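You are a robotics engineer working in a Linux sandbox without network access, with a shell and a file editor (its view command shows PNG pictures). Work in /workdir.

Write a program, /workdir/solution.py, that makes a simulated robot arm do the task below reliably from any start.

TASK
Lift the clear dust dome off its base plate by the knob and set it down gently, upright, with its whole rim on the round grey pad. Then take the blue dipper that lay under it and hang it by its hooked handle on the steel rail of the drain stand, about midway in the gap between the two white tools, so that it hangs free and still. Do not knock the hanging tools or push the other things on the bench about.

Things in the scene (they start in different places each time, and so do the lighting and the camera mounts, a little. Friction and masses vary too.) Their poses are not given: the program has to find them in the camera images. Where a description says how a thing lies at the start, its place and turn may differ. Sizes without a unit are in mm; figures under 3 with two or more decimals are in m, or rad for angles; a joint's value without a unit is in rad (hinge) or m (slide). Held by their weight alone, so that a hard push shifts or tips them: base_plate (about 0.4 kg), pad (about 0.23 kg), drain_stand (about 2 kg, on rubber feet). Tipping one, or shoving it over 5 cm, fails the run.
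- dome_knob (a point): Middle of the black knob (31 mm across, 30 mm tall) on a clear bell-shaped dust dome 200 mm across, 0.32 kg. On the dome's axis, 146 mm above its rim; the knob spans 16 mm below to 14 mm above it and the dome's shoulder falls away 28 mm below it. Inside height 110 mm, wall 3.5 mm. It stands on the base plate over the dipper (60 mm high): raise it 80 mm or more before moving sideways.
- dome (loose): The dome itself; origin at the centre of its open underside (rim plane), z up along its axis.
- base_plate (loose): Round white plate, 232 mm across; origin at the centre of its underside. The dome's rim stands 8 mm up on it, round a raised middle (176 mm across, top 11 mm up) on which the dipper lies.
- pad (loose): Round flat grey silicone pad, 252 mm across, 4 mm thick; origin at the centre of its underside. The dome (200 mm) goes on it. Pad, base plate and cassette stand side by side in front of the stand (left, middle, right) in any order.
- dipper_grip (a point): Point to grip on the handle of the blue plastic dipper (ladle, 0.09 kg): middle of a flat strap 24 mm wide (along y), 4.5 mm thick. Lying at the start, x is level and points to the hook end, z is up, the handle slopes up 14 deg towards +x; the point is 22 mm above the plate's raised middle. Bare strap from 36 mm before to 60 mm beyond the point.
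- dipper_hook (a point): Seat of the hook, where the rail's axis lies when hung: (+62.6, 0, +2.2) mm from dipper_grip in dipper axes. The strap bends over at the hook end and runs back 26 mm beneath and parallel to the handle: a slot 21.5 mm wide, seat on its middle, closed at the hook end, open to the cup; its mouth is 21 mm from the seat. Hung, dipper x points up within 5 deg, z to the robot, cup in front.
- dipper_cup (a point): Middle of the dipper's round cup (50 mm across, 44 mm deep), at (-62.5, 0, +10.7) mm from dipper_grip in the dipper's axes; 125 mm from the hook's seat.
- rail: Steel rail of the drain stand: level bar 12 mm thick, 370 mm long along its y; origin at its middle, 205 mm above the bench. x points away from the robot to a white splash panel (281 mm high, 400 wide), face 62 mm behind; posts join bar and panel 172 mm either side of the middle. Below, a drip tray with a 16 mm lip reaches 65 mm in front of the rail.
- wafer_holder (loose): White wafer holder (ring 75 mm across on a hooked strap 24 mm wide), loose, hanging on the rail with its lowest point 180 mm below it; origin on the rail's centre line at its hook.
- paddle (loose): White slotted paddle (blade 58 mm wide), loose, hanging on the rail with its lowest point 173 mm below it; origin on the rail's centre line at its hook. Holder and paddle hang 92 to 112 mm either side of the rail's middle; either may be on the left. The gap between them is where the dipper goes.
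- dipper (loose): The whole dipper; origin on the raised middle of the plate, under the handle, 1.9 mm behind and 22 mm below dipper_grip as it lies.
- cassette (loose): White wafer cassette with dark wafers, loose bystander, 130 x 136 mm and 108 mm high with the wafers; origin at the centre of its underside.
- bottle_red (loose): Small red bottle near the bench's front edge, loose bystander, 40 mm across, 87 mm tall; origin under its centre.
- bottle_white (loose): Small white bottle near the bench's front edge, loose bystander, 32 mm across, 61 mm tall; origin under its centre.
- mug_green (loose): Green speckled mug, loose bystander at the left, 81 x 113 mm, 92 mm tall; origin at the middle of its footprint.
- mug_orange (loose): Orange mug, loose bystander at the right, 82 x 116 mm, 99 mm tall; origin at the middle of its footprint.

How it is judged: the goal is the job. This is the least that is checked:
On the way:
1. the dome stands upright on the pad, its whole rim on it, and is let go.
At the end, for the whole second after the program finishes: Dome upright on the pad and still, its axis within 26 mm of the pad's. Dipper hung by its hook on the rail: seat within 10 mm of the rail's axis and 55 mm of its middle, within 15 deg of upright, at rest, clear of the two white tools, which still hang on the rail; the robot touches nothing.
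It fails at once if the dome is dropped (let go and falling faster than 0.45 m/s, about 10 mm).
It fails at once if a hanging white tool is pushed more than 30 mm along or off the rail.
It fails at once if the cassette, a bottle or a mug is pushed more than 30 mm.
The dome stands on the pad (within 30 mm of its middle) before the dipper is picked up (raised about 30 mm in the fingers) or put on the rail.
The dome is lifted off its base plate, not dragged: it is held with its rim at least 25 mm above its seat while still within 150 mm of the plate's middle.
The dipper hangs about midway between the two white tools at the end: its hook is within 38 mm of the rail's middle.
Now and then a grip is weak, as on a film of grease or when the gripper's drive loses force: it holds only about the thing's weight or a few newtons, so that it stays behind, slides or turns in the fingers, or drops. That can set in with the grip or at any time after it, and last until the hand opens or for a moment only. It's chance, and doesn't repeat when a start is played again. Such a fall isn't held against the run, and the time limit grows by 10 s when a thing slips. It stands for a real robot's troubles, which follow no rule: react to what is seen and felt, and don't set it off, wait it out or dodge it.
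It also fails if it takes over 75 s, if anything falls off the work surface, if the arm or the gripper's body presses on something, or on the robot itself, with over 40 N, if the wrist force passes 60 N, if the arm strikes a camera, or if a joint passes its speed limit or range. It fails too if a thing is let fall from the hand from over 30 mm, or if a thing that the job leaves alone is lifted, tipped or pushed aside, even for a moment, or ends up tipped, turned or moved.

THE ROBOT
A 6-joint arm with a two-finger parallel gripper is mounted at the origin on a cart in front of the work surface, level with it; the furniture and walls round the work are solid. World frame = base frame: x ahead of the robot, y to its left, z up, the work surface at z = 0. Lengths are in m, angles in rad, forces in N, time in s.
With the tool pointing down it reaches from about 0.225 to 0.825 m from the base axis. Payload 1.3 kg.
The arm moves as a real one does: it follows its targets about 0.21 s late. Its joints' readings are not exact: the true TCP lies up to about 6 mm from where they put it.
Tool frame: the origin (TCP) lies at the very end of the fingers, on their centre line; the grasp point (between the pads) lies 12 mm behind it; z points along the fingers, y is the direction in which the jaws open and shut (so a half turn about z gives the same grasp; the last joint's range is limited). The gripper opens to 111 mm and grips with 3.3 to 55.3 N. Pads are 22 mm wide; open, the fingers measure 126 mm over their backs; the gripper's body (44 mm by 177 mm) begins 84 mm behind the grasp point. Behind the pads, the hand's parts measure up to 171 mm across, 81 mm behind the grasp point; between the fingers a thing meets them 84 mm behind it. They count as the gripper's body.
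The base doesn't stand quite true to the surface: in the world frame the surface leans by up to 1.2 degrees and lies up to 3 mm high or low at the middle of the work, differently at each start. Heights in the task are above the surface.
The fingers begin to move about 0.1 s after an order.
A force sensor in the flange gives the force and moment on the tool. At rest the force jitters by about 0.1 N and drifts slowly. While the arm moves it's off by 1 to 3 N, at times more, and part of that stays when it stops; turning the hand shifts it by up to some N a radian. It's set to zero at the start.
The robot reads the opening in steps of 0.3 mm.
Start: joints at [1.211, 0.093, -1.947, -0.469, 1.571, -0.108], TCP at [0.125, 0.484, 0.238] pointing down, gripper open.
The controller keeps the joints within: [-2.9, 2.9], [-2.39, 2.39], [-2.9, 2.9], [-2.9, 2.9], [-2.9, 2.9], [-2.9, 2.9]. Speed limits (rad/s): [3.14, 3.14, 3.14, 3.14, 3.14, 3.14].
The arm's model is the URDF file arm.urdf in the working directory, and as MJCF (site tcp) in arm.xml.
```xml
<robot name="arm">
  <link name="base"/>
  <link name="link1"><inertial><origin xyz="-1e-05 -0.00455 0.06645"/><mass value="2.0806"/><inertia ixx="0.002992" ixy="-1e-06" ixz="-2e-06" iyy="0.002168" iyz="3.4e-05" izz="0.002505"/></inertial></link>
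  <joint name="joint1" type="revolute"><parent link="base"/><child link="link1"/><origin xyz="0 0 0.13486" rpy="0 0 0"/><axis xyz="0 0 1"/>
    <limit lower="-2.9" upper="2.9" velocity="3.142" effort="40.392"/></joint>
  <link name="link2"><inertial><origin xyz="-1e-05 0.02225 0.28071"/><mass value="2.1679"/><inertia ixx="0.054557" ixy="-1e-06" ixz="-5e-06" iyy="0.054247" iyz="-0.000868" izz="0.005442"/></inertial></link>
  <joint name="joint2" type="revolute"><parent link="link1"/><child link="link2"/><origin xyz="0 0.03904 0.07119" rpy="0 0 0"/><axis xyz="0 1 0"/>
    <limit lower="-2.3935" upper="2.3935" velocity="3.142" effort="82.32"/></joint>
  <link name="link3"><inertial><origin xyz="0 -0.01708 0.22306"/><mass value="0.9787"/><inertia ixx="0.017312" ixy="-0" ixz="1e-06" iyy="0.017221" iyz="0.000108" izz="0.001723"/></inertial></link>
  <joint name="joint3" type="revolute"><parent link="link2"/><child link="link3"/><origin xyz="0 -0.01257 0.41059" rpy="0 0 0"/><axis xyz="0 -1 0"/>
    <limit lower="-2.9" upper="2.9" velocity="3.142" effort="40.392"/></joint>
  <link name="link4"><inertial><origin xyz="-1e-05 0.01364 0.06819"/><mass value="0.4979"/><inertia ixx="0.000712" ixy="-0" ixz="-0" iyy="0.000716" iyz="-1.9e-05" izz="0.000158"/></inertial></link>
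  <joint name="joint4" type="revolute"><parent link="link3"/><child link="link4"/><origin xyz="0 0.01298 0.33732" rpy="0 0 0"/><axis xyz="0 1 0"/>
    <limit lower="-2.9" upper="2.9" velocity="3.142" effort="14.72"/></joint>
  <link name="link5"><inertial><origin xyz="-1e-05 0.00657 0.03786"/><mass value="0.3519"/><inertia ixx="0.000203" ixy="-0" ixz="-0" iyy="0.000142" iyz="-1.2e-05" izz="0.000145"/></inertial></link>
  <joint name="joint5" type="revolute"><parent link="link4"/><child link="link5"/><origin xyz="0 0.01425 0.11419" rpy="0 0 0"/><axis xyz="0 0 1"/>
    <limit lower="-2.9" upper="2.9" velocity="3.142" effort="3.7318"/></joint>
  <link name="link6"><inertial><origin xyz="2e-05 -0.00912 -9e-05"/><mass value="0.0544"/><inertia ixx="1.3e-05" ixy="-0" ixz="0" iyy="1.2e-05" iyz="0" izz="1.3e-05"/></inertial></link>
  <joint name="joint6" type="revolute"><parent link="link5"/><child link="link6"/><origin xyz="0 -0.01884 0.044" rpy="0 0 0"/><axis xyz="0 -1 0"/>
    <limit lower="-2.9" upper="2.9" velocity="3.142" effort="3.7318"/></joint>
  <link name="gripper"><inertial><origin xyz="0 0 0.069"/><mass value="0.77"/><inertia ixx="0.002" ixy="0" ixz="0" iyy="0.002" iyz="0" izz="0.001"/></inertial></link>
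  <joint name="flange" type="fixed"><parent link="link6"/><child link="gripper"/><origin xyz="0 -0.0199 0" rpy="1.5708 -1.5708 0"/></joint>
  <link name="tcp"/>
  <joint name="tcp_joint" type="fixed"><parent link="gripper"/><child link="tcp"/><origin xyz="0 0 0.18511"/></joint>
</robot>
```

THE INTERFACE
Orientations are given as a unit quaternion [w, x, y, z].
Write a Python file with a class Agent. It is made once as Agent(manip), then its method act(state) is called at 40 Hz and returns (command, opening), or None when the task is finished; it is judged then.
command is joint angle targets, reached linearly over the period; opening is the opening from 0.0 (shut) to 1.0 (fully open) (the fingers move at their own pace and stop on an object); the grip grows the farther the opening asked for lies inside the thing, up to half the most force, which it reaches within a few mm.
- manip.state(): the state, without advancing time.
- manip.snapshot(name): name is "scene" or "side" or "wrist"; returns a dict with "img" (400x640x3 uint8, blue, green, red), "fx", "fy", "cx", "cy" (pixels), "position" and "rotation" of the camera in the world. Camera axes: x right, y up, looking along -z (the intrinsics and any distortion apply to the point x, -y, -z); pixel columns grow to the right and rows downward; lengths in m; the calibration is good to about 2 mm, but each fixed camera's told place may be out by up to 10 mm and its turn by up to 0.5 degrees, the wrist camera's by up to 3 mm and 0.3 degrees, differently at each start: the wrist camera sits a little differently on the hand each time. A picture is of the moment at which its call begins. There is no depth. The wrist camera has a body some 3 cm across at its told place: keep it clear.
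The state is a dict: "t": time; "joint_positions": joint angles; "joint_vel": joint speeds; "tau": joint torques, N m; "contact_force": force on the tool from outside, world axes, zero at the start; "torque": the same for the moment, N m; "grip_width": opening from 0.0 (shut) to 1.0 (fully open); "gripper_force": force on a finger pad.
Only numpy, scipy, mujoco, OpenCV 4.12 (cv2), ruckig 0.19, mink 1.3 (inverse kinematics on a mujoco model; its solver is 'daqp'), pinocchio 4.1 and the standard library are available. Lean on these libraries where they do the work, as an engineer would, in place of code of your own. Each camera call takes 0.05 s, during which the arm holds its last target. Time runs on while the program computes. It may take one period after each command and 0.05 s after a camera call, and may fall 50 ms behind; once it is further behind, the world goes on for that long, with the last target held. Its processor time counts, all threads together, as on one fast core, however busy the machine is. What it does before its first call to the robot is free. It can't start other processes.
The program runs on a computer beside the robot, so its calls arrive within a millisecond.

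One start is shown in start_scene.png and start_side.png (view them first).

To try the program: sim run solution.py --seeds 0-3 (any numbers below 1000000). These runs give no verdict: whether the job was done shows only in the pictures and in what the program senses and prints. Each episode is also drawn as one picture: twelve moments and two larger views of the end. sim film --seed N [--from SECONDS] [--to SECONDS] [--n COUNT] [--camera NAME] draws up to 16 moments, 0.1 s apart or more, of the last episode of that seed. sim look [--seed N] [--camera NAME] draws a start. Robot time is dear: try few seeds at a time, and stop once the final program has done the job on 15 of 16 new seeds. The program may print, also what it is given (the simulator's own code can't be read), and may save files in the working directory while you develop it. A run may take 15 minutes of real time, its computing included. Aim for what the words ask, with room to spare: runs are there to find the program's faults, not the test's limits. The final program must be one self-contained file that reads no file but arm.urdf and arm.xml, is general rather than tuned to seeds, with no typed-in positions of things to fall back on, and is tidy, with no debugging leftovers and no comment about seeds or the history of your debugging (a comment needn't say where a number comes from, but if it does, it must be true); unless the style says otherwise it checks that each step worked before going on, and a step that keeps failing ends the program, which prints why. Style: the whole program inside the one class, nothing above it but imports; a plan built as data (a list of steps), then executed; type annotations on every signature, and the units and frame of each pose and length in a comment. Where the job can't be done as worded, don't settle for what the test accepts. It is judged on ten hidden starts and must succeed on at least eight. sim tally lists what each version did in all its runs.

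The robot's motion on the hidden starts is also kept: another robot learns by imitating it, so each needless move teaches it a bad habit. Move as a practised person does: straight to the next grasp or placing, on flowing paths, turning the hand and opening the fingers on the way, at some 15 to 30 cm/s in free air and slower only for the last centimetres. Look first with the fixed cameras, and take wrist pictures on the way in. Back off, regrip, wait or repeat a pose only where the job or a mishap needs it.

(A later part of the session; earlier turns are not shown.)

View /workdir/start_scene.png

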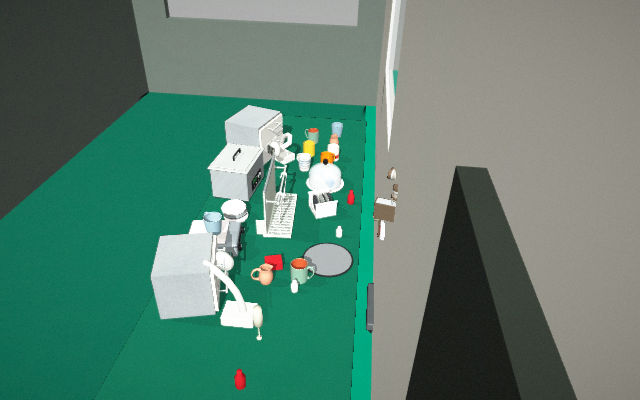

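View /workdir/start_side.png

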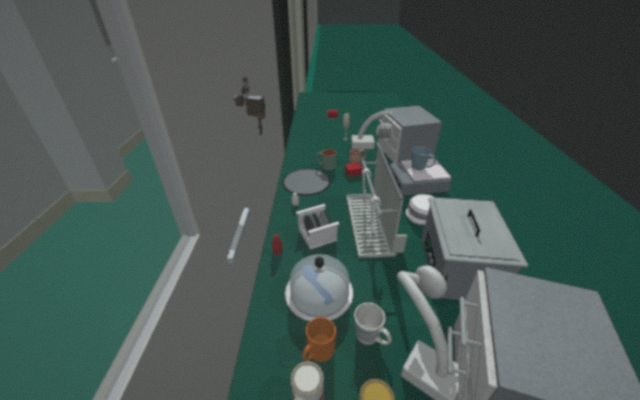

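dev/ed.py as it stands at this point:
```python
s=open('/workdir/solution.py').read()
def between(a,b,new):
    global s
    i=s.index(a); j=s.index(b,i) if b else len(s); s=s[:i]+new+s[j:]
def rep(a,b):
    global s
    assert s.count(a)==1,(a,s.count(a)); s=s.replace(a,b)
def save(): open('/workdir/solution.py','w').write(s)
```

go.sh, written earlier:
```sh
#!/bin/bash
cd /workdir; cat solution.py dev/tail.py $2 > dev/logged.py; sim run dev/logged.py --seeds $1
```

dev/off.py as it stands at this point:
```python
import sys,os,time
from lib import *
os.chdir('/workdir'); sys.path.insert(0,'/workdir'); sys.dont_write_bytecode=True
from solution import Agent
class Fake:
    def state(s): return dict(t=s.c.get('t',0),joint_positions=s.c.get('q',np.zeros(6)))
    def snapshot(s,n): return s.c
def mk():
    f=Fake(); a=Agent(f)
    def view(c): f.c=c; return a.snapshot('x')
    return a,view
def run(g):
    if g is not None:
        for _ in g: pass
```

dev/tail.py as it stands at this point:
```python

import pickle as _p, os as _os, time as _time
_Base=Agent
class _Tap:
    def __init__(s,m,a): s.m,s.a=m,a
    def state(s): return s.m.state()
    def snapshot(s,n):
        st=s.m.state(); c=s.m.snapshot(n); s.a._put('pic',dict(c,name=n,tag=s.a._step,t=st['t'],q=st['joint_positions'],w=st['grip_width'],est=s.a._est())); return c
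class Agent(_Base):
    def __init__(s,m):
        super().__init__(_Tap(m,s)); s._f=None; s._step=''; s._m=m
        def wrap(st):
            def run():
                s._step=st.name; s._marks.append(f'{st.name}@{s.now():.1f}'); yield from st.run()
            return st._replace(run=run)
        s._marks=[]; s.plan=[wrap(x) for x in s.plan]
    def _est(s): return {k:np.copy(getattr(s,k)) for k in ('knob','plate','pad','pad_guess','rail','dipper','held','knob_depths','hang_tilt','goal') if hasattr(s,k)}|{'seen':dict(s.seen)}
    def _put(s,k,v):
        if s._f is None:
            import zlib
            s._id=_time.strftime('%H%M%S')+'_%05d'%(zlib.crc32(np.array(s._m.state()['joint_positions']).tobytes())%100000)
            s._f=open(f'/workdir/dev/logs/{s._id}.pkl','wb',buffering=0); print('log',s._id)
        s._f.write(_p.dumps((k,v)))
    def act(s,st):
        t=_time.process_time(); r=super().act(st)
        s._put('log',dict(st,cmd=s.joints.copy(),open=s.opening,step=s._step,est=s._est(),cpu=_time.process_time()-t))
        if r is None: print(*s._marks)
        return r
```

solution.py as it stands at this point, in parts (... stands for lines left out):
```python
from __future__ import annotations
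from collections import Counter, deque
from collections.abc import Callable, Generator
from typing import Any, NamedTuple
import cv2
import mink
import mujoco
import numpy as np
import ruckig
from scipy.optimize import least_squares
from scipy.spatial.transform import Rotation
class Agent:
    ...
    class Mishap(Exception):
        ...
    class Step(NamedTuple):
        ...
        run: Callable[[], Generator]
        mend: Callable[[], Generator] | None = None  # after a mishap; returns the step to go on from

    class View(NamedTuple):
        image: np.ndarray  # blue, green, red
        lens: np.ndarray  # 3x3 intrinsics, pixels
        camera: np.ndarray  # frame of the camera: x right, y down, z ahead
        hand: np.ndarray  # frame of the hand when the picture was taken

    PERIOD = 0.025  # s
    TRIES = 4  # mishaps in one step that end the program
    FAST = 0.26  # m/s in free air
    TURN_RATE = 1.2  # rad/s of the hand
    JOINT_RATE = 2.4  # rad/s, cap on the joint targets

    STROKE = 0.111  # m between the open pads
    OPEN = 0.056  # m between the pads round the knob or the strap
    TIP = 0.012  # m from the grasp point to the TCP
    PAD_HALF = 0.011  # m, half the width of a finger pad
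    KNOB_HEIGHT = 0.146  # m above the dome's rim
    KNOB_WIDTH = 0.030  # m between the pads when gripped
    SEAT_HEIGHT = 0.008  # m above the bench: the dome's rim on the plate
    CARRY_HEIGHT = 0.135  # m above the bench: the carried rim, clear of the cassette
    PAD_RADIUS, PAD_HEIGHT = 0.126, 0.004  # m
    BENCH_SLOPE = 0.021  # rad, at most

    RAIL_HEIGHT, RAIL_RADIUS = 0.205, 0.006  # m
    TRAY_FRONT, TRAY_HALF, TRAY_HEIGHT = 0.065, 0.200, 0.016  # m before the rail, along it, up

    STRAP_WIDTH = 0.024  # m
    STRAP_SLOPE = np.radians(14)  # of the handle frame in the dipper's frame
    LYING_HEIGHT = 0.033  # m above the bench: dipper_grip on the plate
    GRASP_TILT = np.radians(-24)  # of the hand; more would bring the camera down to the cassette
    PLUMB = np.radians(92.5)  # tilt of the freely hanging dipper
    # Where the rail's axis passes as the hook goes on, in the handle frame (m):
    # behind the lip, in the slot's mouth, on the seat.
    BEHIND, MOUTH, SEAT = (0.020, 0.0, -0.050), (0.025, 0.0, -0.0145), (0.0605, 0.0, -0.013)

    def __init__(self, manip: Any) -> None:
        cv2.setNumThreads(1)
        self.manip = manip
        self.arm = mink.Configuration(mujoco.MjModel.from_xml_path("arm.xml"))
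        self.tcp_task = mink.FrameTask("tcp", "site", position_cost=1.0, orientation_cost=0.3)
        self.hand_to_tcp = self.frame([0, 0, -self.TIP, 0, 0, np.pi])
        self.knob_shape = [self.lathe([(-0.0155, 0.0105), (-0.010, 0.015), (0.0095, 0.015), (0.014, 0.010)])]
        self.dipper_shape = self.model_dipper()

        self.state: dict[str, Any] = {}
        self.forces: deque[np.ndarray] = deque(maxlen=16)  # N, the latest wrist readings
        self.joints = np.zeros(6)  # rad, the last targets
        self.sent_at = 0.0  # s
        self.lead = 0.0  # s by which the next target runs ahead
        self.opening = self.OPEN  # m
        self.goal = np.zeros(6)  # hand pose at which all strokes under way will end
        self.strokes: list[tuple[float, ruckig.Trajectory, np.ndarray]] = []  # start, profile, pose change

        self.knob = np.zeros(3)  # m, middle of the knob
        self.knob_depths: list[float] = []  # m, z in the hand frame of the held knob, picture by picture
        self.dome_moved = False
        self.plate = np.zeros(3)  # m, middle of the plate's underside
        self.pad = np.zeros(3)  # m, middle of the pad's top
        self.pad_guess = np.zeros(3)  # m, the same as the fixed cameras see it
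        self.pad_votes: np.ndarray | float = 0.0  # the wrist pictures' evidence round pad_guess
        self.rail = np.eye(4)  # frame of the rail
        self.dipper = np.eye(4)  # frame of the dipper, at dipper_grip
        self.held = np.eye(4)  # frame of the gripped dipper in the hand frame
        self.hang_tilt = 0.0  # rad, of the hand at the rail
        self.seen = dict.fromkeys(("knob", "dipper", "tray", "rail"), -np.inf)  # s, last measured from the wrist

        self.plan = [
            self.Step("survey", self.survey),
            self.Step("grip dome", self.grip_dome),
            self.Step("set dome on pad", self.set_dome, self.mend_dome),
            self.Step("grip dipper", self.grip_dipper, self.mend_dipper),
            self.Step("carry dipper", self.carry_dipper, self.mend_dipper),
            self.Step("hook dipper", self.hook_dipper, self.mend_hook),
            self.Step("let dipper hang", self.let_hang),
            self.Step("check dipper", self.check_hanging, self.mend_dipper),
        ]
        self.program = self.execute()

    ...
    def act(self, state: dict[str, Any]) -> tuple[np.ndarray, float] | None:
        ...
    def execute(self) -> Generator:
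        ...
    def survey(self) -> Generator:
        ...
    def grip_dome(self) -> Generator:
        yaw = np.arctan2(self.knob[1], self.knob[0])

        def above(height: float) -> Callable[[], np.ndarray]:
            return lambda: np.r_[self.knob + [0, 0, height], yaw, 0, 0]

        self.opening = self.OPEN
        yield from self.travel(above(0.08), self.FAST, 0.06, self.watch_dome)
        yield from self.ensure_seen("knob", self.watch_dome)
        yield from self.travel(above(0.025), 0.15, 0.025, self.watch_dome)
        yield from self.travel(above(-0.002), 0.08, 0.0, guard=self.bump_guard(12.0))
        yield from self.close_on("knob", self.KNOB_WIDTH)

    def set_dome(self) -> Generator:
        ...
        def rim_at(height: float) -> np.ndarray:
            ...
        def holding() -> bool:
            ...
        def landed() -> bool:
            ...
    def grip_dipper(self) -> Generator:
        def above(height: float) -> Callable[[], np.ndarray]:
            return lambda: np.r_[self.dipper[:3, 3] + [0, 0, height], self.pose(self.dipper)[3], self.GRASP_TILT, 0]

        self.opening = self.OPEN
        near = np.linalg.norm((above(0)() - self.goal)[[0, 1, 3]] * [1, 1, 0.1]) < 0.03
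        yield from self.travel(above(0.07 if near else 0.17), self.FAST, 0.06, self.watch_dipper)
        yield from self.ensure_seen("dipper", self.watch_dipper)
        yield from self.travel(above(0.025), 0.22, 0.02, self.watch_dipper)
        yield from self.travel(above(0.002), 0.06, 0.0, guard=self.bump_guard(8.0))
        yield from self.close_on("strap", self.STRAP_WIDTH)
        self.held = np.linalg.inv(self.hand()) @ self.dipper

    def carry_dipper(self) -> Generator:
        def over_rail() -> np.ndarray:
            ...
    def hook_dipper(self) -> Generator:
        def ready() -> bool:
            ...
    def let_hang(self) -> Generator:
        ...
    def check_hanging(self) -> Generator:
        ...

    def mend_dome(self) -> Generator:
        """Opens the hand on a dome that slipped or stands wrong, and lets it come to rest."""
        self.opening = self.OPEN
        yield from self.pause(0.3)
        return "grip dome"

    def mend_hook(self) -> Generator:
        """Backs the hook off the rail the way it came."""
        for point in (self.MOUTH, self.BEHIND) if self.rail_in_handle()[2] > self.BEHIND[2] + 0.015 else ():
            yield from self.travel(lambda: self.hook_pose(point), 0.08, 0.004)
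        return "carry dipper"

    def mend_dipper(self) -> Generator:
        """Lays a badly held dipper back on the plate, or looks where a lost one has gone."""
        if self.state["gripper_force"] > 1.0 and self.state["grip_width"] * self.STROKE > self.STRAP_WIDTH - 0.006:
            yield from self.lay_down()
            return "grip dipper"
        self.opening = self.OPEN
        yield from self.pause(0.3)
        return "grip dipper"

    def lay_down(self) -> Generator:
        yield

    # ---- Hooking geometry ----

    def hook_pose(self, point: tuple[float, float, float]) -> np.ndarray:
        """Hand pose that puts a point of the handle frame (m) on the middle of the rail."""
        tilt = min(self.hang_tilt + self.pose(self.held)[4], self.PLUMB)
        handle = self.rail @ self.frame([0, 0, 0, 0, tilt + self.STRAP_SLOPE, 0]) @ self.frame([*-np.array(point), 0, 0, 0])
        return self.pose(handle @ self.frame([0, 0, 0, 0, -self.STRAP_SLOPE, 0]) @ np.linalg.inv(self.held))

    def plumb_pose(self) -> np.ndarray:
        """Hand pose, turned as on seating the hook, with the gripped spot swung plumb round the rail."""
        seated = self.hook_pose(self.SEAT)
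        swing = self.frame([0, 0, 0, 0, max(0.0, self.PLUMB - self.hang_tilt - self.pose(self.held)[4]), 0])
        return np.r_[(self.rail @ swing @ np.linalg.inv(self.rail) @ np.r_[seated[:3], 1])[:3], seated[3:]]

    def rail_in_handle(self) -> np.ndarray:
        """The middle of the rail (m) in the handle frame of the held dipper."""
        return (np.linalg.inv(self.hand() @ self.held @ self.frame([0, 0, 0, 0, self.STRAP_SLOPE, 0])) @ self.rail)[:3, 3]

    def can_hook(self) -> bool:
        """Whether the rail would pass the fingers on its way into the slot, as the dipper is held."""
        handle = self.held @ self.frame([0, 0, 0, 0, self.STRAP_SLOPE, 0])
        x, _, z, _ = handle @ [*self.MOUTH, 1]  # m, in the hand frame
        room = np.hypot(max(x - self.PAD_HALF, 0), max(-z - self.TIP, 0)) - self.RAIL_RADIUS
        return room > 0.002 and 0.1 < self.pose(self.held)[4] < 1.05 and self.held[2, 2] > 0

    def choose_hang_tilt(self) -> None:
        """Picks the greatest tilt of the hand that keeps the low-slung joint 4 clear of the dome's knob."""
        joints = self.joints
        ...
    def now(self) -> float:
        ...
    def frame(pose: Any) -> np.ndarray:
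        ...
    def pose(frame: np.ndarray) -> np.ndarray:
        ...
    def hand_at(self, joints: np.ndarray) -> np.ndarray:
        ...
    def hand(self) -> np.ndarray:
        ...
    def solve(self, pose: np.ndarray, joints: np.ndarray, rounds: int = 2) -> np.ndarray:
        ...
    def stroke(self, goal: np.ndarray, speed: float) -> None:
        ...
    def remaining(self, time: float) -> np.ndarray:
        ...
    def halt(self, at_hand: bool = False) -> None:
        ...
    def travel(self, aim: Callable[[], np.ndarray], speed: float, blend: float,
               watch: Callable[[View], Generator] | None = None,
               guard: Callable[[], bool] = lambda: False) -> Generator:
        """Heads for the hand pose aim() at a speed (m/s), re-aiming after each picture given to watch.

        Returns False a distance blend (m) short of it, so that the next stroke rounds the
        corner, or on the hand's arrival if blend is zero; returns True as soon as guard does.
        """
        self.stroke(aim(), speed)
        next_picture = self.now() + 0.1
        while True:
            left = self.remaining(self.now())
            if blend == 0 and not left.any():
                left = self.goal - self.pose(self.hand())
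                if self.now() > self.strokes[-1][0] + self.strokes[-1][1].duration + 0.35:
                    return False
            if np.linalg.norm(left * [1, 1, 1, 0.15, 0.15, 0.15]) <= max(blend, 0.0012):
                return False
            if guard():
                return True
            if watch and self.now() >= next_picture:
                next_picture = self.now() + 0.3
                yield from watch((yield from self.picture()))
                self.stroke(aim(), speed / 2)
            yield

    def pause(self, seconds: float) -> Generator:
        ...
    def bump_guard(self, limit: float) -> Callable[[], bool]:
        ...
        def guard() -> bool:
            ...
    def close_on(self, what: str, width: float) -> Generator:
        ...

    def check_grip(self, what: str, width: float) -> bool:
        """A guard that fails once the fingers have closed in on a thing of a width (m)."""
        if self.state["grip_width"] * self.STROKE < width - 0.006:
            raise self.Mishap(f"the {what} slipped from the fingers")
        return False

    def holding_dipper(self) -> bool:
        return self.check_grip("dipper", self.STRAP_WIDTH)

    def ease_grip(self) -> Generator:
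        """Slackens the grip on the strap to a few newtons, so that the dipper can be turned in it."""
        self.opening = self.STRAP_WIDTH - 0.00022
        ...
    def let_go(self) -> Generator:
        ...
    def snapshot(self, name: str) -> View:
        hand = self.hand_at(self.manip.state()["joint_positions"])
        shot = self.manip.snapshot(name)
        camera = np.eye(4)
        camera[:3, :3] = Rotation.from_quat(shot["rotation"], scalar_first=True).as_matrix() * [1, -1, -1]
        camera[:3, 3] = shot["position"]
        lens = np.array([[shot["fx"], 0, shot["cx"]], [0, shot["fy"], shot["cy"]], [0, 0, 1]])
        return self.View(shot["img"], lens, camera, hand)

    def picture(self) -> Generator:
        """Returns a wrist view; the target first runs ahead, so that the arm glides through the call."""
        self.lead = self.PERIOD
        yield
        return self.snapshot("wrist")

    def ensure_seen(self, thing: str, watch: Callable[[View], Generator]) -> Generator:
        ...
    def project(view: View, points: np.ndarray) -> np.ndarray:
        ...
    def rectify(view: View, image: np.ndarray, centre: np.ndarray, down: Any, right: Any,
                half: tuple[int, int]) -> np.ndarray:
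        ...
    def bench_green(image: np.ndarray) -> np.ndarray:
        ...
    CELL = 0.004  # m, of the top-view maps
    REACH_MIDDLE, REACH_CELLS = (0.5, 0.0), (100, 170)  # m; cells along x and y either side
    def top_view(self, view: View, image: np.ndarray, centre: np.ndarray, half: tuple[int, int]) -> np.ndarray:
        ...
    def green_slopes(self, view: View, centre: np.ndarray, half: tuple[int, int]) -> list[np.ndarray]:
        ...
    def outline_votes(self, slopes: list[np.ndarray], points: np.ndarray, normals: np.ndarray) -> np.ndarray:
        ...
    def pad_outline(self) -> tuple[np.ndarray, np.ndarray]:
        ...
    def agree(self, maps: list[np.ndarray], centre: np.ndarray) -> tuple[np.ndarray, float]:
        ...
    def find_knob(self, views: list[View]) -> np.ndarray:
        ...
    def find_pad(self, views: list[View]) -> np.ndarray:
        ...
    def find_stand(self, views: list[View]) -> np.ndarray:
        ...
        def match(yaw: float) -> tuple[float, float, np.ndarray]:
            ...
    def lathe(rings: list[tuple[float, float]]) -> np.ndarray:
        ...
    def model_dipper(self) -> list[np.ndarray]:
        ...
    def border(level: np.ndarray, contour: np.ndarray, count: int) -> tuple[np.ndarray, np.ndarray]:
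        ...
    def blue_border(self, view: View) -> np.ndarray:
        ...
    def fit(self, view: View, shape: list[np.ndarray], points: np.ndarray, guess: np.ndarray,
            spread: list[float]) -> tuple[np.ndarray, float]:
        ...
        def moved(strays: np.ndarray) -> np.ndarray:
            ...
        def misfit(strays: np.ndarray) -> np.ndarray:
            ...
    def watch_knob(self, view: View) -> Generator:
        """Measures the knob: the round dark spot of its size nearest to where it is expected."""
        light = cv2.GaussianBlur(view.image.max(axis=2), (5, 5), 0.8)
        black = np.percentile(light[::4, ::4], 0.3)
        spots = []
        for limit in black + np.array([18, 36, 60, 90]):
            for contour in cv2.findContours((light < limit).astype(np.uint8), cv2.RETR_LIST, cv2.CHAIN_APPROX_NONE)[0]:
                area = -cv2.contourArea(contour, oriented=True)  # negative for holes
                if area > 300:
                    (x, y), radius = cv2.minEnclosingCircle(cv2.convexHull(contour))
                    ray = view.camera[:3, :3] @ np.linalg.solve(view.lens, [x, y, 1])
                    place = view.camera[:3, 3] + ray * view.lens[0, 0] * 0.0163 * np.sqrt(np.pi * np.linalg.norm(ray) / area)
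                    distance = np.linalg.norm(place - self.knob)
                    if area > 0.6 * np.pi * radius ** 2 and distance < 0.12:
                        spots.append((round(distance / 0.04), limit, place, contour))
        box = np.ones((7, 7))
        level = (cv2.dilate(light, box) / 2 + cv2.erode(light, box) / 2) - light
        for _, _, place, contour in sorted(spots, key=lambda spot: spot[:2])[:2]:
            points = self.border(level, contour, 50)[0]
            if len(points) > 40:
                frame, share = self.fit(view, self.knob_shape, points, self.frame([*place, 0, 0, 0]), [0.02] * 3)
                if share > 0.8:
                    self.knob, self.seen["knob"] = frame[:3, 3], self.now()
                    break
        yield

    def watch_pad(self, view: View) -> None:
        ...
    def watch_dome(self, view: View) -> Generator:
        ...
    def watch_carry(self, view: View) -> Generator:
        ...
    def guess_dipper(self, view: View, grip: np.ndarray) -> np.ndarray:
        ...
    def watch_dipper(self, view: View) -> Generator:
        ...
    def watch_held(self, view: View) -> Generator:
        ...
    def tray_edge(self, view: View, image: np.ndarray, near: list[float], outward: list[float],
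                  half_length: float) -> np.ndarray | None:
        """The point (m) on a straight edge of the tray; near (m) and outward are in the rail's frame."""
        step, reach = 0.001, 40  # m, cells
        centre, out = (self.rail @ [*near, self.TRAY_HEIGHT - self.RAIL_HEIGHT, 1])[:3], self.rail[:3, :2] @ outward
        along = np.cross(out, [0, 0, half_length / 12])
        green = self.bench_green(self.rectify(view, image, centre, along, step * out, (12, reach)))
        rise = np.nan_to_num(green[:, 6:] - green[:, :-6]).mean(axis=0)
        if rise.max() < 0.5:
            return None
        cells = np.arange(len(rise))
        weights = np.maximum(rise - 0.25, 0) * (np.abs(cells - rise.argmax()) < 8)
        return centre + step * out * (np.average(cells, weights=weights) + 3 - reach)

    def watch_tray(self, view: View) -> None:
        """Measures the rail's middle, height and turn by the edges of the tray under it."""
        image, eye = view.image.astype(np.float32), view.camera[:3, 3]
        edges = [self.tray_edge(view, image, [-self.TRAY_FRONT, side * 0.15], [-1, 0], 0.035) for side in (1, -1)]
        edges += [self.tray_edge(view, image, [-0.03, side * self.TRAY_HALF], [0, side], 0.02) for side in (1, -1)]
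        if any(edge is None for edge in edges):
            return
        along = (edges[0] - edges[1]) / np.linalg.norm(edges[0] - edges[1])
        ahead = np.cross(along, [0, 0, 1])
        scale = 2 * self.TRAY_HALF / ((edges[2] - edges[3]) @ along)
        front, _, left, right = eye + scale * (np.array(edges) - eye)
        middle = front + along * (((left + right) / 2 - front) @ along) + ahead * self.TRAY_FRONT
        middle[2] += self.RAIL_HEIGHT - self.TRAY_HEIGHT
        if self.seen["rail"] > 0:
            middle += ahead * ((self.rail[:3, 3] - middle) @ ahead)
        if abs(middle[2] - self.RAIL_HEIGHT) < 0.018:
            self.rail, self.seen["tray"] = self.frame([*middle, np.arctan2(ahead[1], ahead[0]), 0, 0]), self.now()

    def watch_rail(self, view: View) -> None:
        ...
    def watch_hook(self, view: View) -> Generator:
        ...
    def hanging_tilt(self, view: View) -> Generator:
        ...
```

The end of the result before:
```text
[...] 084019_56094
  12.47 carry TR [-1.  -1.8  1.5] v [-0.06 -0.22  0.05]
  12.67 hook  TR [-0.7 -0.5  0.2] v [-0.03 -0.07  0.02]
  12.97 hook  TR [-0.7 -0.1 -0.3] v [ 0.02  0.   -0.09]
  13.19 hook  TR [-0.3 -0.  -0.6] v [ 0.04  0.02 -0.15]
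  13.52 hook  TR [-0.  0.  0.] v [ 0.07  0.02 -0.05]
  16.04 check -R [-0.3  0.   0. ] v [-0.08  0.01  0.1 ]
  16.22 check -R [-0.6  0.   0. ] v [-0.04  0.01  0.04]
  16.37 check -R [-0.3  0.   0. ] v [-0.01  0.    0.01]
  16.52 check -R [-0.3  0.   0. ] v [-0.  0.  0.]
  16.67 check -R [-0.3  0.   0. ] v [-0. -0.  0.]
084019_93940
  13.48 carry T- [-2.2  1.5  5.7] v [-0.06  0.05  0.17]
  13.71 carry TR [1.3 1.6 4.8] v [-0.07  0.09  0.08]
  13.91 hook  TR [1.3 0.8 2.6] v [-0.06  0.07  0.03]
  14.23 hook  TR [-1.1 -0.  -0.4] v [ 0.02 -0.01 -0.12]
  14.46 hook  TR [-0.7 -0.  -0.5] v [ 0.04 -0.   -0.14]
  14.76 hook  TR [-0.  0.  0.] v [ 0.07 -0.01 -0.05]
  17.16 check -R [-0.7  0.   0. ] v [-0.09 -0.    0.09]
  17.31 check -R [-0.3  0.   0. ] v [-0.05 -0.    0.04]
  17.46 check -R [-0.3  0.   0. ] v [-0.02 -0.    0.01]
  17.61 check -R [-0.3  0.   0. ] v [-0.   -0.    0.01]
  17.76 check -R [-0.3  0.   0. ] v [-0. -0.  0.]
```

```bash
cd /workdir/dev; python3 - <<'E'
from ed import *
rep("""        hand: np.ndarray  # frame of the hand when the picture was taken
""","""        hand: np.ndarray  # frame of the hand when the picture was taken
        sweep: float  # m/s, the hand's level speed then, which blurs the picture
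""")
rep("""        hand = self.hand_at(self.manip.state()["joint_positions"])
        shot = self.manip.snapshot(name)
""","""        state = self.manip.state()
        shot = self.manip.snapshot(name)
        hand, ahead = (self.hand_at(state["joint_positions"] + dt * state["joint_vel"]) for dt in (0.0, self.PERIOD))
""")
rep("""camera, hand)""","""camera, hand, np.linalg.norm((ahead - hand)[:2, 3]) / self.PERIOD)""")
rep("""                    self.knob, self.seen["knob"] = frame[:3, 3], self.now()
""","""                    # Blur spoils the distance told by size, but not the bearing.
                    z = self.knob[2] + (frame[2, 3] - self.knob[2]) / (1 + (view.sweep / 0.08) ** 2)
                    eye = view.camera[:3, 3]
                    self.knob = eye + (frame[:3, 3] - eye) * (z - eye[2]) / (frame[2, 3] - eye[2])
                    self.seen["knob"] = self.now()
""")
rep("        next_picture = self.now() + 0.1\n","")
rep("""            if watch and self.now() >= next_picture:
                next_picture = self.now() + 0.3
""","""            if watch and self.now() >= self.pictured_at + 0.25 and np.linalg.norm(left[:3]) > 0.006:
""")
rep("""        yield
        return self.snapshot("wrist")""","""        yield
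        self.pictured_at = self.now()
        return self.snapshot("wrist")""")
rep("        self.lead = 0.0  # s by","        self.pictured_at = 0.0  # s\n        self.lead = 0.0  # s by")
rep("""above(0.025), 0.15, 0.025, self.watch_dome)
        yield from self.travel(above(-0.002), 0.08, 0.0, guard=self""","""above(0.025), 0.15, 0.025, self.watch_dome)
        yield from self.travel(above(-0.002), 0.06, 0.0, self.watch_dome, self""")
rep("above(0.002), 0.06, 0.0, guard=self","above(0.002), 0.06, 0.0, self.watch_dipper, self")
rep("""        image, eye = view.image.astype(np.float32), view.camera[:3, 3]
        edges =""","""        image, eye = view.image.astype(np.float32), view.camera[:3, 3]
        if abs((eye - self.rail[:3, 3]) @ self.rail[:3, 1]) > self.TRAY_HALF:
            return
        edges =""")
rep("""        centre, out = (self.rail @ [*near, self.TRAY_HEIGHT - self.RAIL_HEIGHT, 1])[:3], self.rail[:3, :2] @ outward
""","""        centre, out = np.r_[(self.rail @ [*near, 0, 1])[:2], self.TRAY_HEIGHT], self.rail[:3, :2] @ outward
""")
rep("PLUMB = np.radians(92.5)","PLUMB = np.radians(91.5)")
between("    def mend_hook(","    # ---- Hooking geometry",'''    def mend_hook(self) -> Generator:
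        """Backs the hand off the rail the way it came."""
        if not self.has_dipper():
            self.opening = self.OPEN
        for point in (self.MOUTH, self.BEHIND) if self.rail_in_handle()[2] > self.BEHIND[2] + 0.02 else ():
            yield from self.travel(lambda: self.hook_pose(point), 0.08, 0.004)
        return "carry dipper" if self.has_dipper() else (yield from self.mend_dipper())

    def mend_dipper(self) -> Generator:
        """Lays a badly held dipper back on the plate, or finds where a lost one has gone."""
        if self.has_dipper():
            yield from self.lay_down()
        self.opening = self.OPEN
        yield from self.pause(0.5)
        if (yield from self.hanging_tilt((yield from self.picture()))) is not None:
            return "check dipper"
        yield from self.find_dipper()
        return "grip dipper"

    def lay_down(self) -> Generator:
        """Stands the cup on the plate and, with the grip eased, folds the handle down."""
        slope = max(self.pose(self.held)[4] + self.GRASP_TILT, 0.0)  # rad, of the dipper with the hand at its grasp tilt
        lying = self.frame([*self.plate[:2], self.plate[2] + self.LYING_HEIGHT + 0.002, self.goal[3], 0, 0])
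        heel = lying @ self.frame([*self.HEEL, 0, 0, 0])
        standing = heel @ self.frame([0, 0, 0, 0, slope, 0]) @ np.linalg.inv(heel) @ lying
        touch, flat = (self.pose(dipper @ np.linalg.inv(self.held)) for dipper in (standing, lying))
        flat[3:] = touch[3:]
        high = max(self.goal[2], touch[2] + 0.11)
        if np.linalg.norm((self.goal - touch)[:2]) > 0.08:
            yield from self.travel(lambda: np.r_[touch[:2], high, touch[3:]], self.FAST, 0.04, guard=self.holding_dipper)
        yield from self.travel(lambda: touch + [0, 0, 0.015, 0, 0, 0], 0.2, 0.005, guard=self.holding_dipper)
        yield from self.ease_grip()
        yield from self.travel(lambda: touch, 0.05, 0.003)
        yield from self.travel(lambda: flat, 0.06, 0.0, guard=self.bump_guard(12.0))
        yield from self.let_go()
        self.dipper = lying

    def find_dipper(self) -> Generator:
        yield

''')
rep("    def holding_dipper(self)",'''    def has_dipper(self) -> bool:
        return self.opening < self.OPEN and self.state["grip_width"] * self.STROKE > self.STRAP_WIDTH - 0.006

    def holding_dipper(self)''')
rep("    GRASP_TILT =","    HEEL = (-0.075, 0.0, -0.021)  # m, in the dipper's frame: where the cup end rests\n    GRASP_TILT =")
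save()
E
sed -i "s/joint_positions=s.c.get('q',np.zeros(6)))/joint_positions=s.c.get('q',np.zeros(6)),joint_vel=s.c.get('qd',np.zeros(6)))/" off.py; sed -i "s/q=st\['joint_positions'\],/q=st['joint_positions'],qd=st['joint_vel'],/" tail.py
./go.sh 1-4 | grep -v drawn; ./go.sh 12-15 | grep -v drawn; python3 sum.py 8
```

View /workdir/dev/o.png

```text
seed 1: ran (21.38 s, 0.16 s of it while the program computed)
  peaks (forces smoothed over 0.04 s; joint_speed as a share of its limit): {'wrist_N': 7.06, 'joint_speed': 0.53}
  printed:
    log 084639_88444
    Done after 20.1 s.
    survey@0.0 grip dome@0.3 set dome on pad@3.2 grip dipper@8.9 carry dipper@13.1 hook dipper@15.8 let dipper hang@17.5 check dipper@18.5
seed 2: stopped at 19.02 s: the program stopped with an error, or used up its computing time (19.02 s, 0.14 s of it while the program computed)
  peaks (forces smoothed over 0.04 s; joint_speed as a share of its limit): {'wrist_N': 14.29, 'joint_speed': 0.35}
  printed:
    Traceback (most recent call last):
      File "/workdir/dev/logged.py", line 904, in act
        s._put('log',dict(st,cmd=s.joints.copy(),open=s.opening,step=s._step,est=s._est(),cpu=_time.process_time()-t))
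        ~~~~~~^^^^^^^^^^^^^^^^^^^^^^^^^^^^^^^^^^^^^^^^^^^^^^^^^^^^^^^^^^^^^^^^^^^^^^^^^^^^^^^^^^^^^^^^^^^^^^^^^^^^^^^^
      File "/workdir/dev/logged.py", line 901, in _put
        s._f.write(_p.dumps((k,v)))
        ~~~~~~~~~~^^^^^^^^^^^^^^^^^
    OSError: [Errno 27] File too large
    log 084639_26858
    14.7 s, grip dipper: cannot see the dipper
    17.2 s, grip dipper: cannot see the dipper
seed 3: ran (20.77 s, 0.14 s of it while the program computed)
  peaks (forces smoothed over 0.04 s; joint_speed as a share of its limit): {'wrist_N': 8.7, 'joint_speed': 0.63}
  printed:
    log 084639_98744
    Done after 19.5 s.
    survey@0.0 grip dome@0.3 set dome on pad@4.6 grip dipper@9.5 carry dipper@13.2 hook dipper@15.2 let dipper hang@16.9 check dipper@17.8
seed 4: stopped at 18.52 s: the program stopped with an error, or used up its computing time (18.52 s, 0.15 s of it while the program computed)
  peaks (forces smoothed over 0.04 s; joint_speed as a share of its limit): {'wrist_N': 10.93, 'joint_speed': 0.56}
  printed:
    Traceback (most recent call last):
      File "/workdir/dev/logged.py", line 904, in act
        s._put('log',dict(st,cmd=s.joints.copy(),open=s.opening,step=s._step,est=s._est(),cpu=_time.process_time()-t))
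        ~~~~~~^^^^^^^^^^^^^^^^^^^^^^^^^^^^^^^^^^^^^^^^^^^^^^^^^^^^^^^^^^^^^^^^^^^^^^^^^^^^^^^^^^^^^^^^^^^^^^^^^^^^^^^^
      File "/workdir/dev/logged.py", line 901, in _put
        s._f.write(_p.dumps((k,v)))
        ~~~~~~~~~~^^^^^^^^^^^^^^^^^
    OSError: [Errno 27] File too large
    log 084639_64387
    12.9 s, grip dipper: cannot see the dipper
    15.3 s, grip dipper: cannot see the dipper
    17.2 s, grip dipper: cannot see the dipper
4 run
seed 12: ran (21.1 s, 0.15 s of it while the program computed)
  peaks (forces smoothed over 0.04 s; joint_speed as a share of its limit): {'wrist_N': 12.4, 'joint_speed': 0.48}
  printed:
    log 084808_58679
    Done after 19.8 s.
    survey@0.0 grip dome@0.3 set dome on pad@4.2 grip dipper@9.5 carry dipper@13.5 hook dipper@15.8 let dipper hang@17.5 check dipper@18.3
seed 13: ran (24.71 s, 0.13 s of it while the program computed)
  peaks (forces smoothed over 0.04 s; joint_speed as a share of its limit): {'wrist_N': 11.75, 'joint_speed': 0.41}
  printed:
    log 084808_41520
    Done after 23.4 s.
    survey@0.0 grip dome@0.3 set dome on pad@5.4 grip dipper@11.7 carry dipper@16.4 hook dipper@19.3 let dipper hang@20.9 check dipper@21.9
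seed 14: ran (21.14 s, 0.14 s of it while the program computed)
  peaks (forces smoothed over 0.04 s; joint_speed as a share of its limit): {'wrist_N': 9.19, 'joint_speed': 0.47}
  printed:
    log 084808_53818
    Done after 19.8 s.
    survey@0.0 grip dome@0.3 set dome on pad@3.5 grip dipper@8.8 carry dipper@13.2 hook dipper@15.9 let dipper hang@17.5 check dipper@18.5
seed 15: stopped at 17.77 s: the program stopped with an error, or used up its computing time (17.77 s, 0.14 s of it while the program computed)
  peaks (forces smoothed over 0.04 s; joint_speed as a share of its limit): {'wrist_N': 5.92, 'joint_speed': 0.53}
  printed:
    Traceback (most recent call last):
      File "/workdir/dev/logged.py", line 904, in act
        s._put('log',dict(st,cmd=s.joints.copy(),open=s.opening,step=s._step,est=s._est(),cpu=_time.process_time()-t))
        ~~~~~~^^^^^^^^^^^^^^^^^^^^^^^^^^^^^^^^^^^^^^^^^^^^^^^^^^^^^^^^^^^^^^^^^^^^^^^^^^^^^^^^^^^^^^^^^^^^^^^^^^^^^^^^
      File "/workdir/dev/logged.py", line 901, in _put
        s._f.write(_p.dumps((k,v)))
        ~~~~~~~~~~^^^^^^^^^^^^^^^^^
    OSError: [Errno 27] File too large
    log 084808_77144
    11.9 s, grip dipper: cannot see the dipper
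    14.3 s, grip dipper: cannot see the dipper
    16.3 s, grip dipper: cannot see the dipper
4 run
084639_98744 T=19.5 plate[ 0.41  -0.207 -0.004] pad[0.415 0.273] padfix[-9.  7.] dome-pad[  1.1   1.3 145.9] rail[0.666 0.013 0.206 0.061] tilt 46 head 24 dz 0.1 held[ 0.0008 -0.0025  0.439 ] cpu 0.020
    n in slot -14.3 -13.5 dF hook [1.7 1.1 1.7] dF pivot [-1.1 -0.6 -1.1] [1.  1.4 1.4] grip 5.1
    hang [91.2, 92.8, 92.3, 92.3, 92.3, 92.3]
084639_88444 T=20.1 plate[0.503 0.327 0.002] pad[ 0.395 -0.281] padfix[-10.  -6.] dome-pad[  4.5   3.5 151. ] rail[ 0.671 -0.079  0.202 -0.014] tilt 46 head -73 dz -1.2 held[ 0.0018 -0.0021  0.419 ] cpu 0.023
    n in slot -14.3 -13.5 dF hook [1.  0.9 1.3] dF pivot [-1.1 -0.1 -0.5] [1.  1.3 1.6] grip 4.9
    hang [89.7, 91.3, 90.7, 90.6, 90.6, 90.6]
084639_64387 T=18.4 plate[ 0.413 -0.342  0.006] pad[0.419 0.091] padfix[ 2. -2.] dome-pad[  1.5  -3.2 147.9] rail[0.655 0.098 0.205 0.035] tilt 0 head 120 dz 0.0 held[ 0.  0. -0.] cpu 0.024
    hang []
084639_26858 T=18.9 plate[ 0.553 -0.301 -0.01 ] pad[0.422 0.212] padfix[ -3. -31.] dome-pad[  3.4  -0.4 147.6] rail[0.693 0.115 0.205 0.105] tilt 0 head -165 dz 0.0 held[ 0.  0. -0.] cpu 0.026
    hang []
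084808_58679 T=19.8 plate[ 0.466 -0.082  0.003] pad[0.417 0.384] padfix[ 8. -1.] dome-pad[  2.    2.4 147.4] rail[0.692 0.054 0.209 0.09 ] tilt 46 head -68 dz 1.0 held[ 0.0017 -0.0036  0.5238] cpu 0.024
    n in slot -14.4 -13.6 dF hook [1.4 1.1 1.1] dF pivot [-1.4 -1.2 -1. ] [1.  0.2 1.6] grip 4.9
    hang [91.0, 91.6, 91.6, 91.5, 91.5]
084808_53818 T=19.8 plate[0.531 0.245 0.002] pad[ 0.437 -0.303] padfix[ -9. -12.] dome-pad[ -2.6  -3.4 149.1] rail[ 0.669 -0.127  0.206  0.005] tilt 46 head 92 dz -0.8 held[ 0.0024 -0.0023  0.4174] cpu 0.023
    n in slot -14.3 -13.3 dF hook [1.2 1.5 0.7] dF pivot [-1.3 -1.2 -0.9] [0.7 0.6 0.7] grip 4.9
    hang [91.0, 91.4, 91.4, 91.4]
084808_41520 T=23.4 plate[ 0.448 -0.422 -0.001] pad[0.418 0.323] padfix[ 10. -12.] dome-pad[  1.9  -3.6 152.4] rail[0.682 0.064 0.204 0.104] tilt 46 head 40 dz 0.9 held[ 0.0011 -0.0024  0.4254] cpu 0.025
    n in slot -14.3 -13.5 dF hook [1.6 1.2 1.2] dF pivot [-1.4 -0.5 -1. ] [0.9 1.  1.3] grip 5.0
    hang [90.5, 91.3, 90.9, 91.0, 91.0]
084808_77144 T=17.7 plate[ 0.444  0.031 -0.001] pad[ 0.512 -0.282] padfix[-0. -2.] dome-pad[  2.5   1.1 143.1] rail[0.702 0.012 0.205 0.   ] tilt 0 head -155 dz 0.0 held[ 0.  0. -0.] cpu 0.026
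    hang []
```

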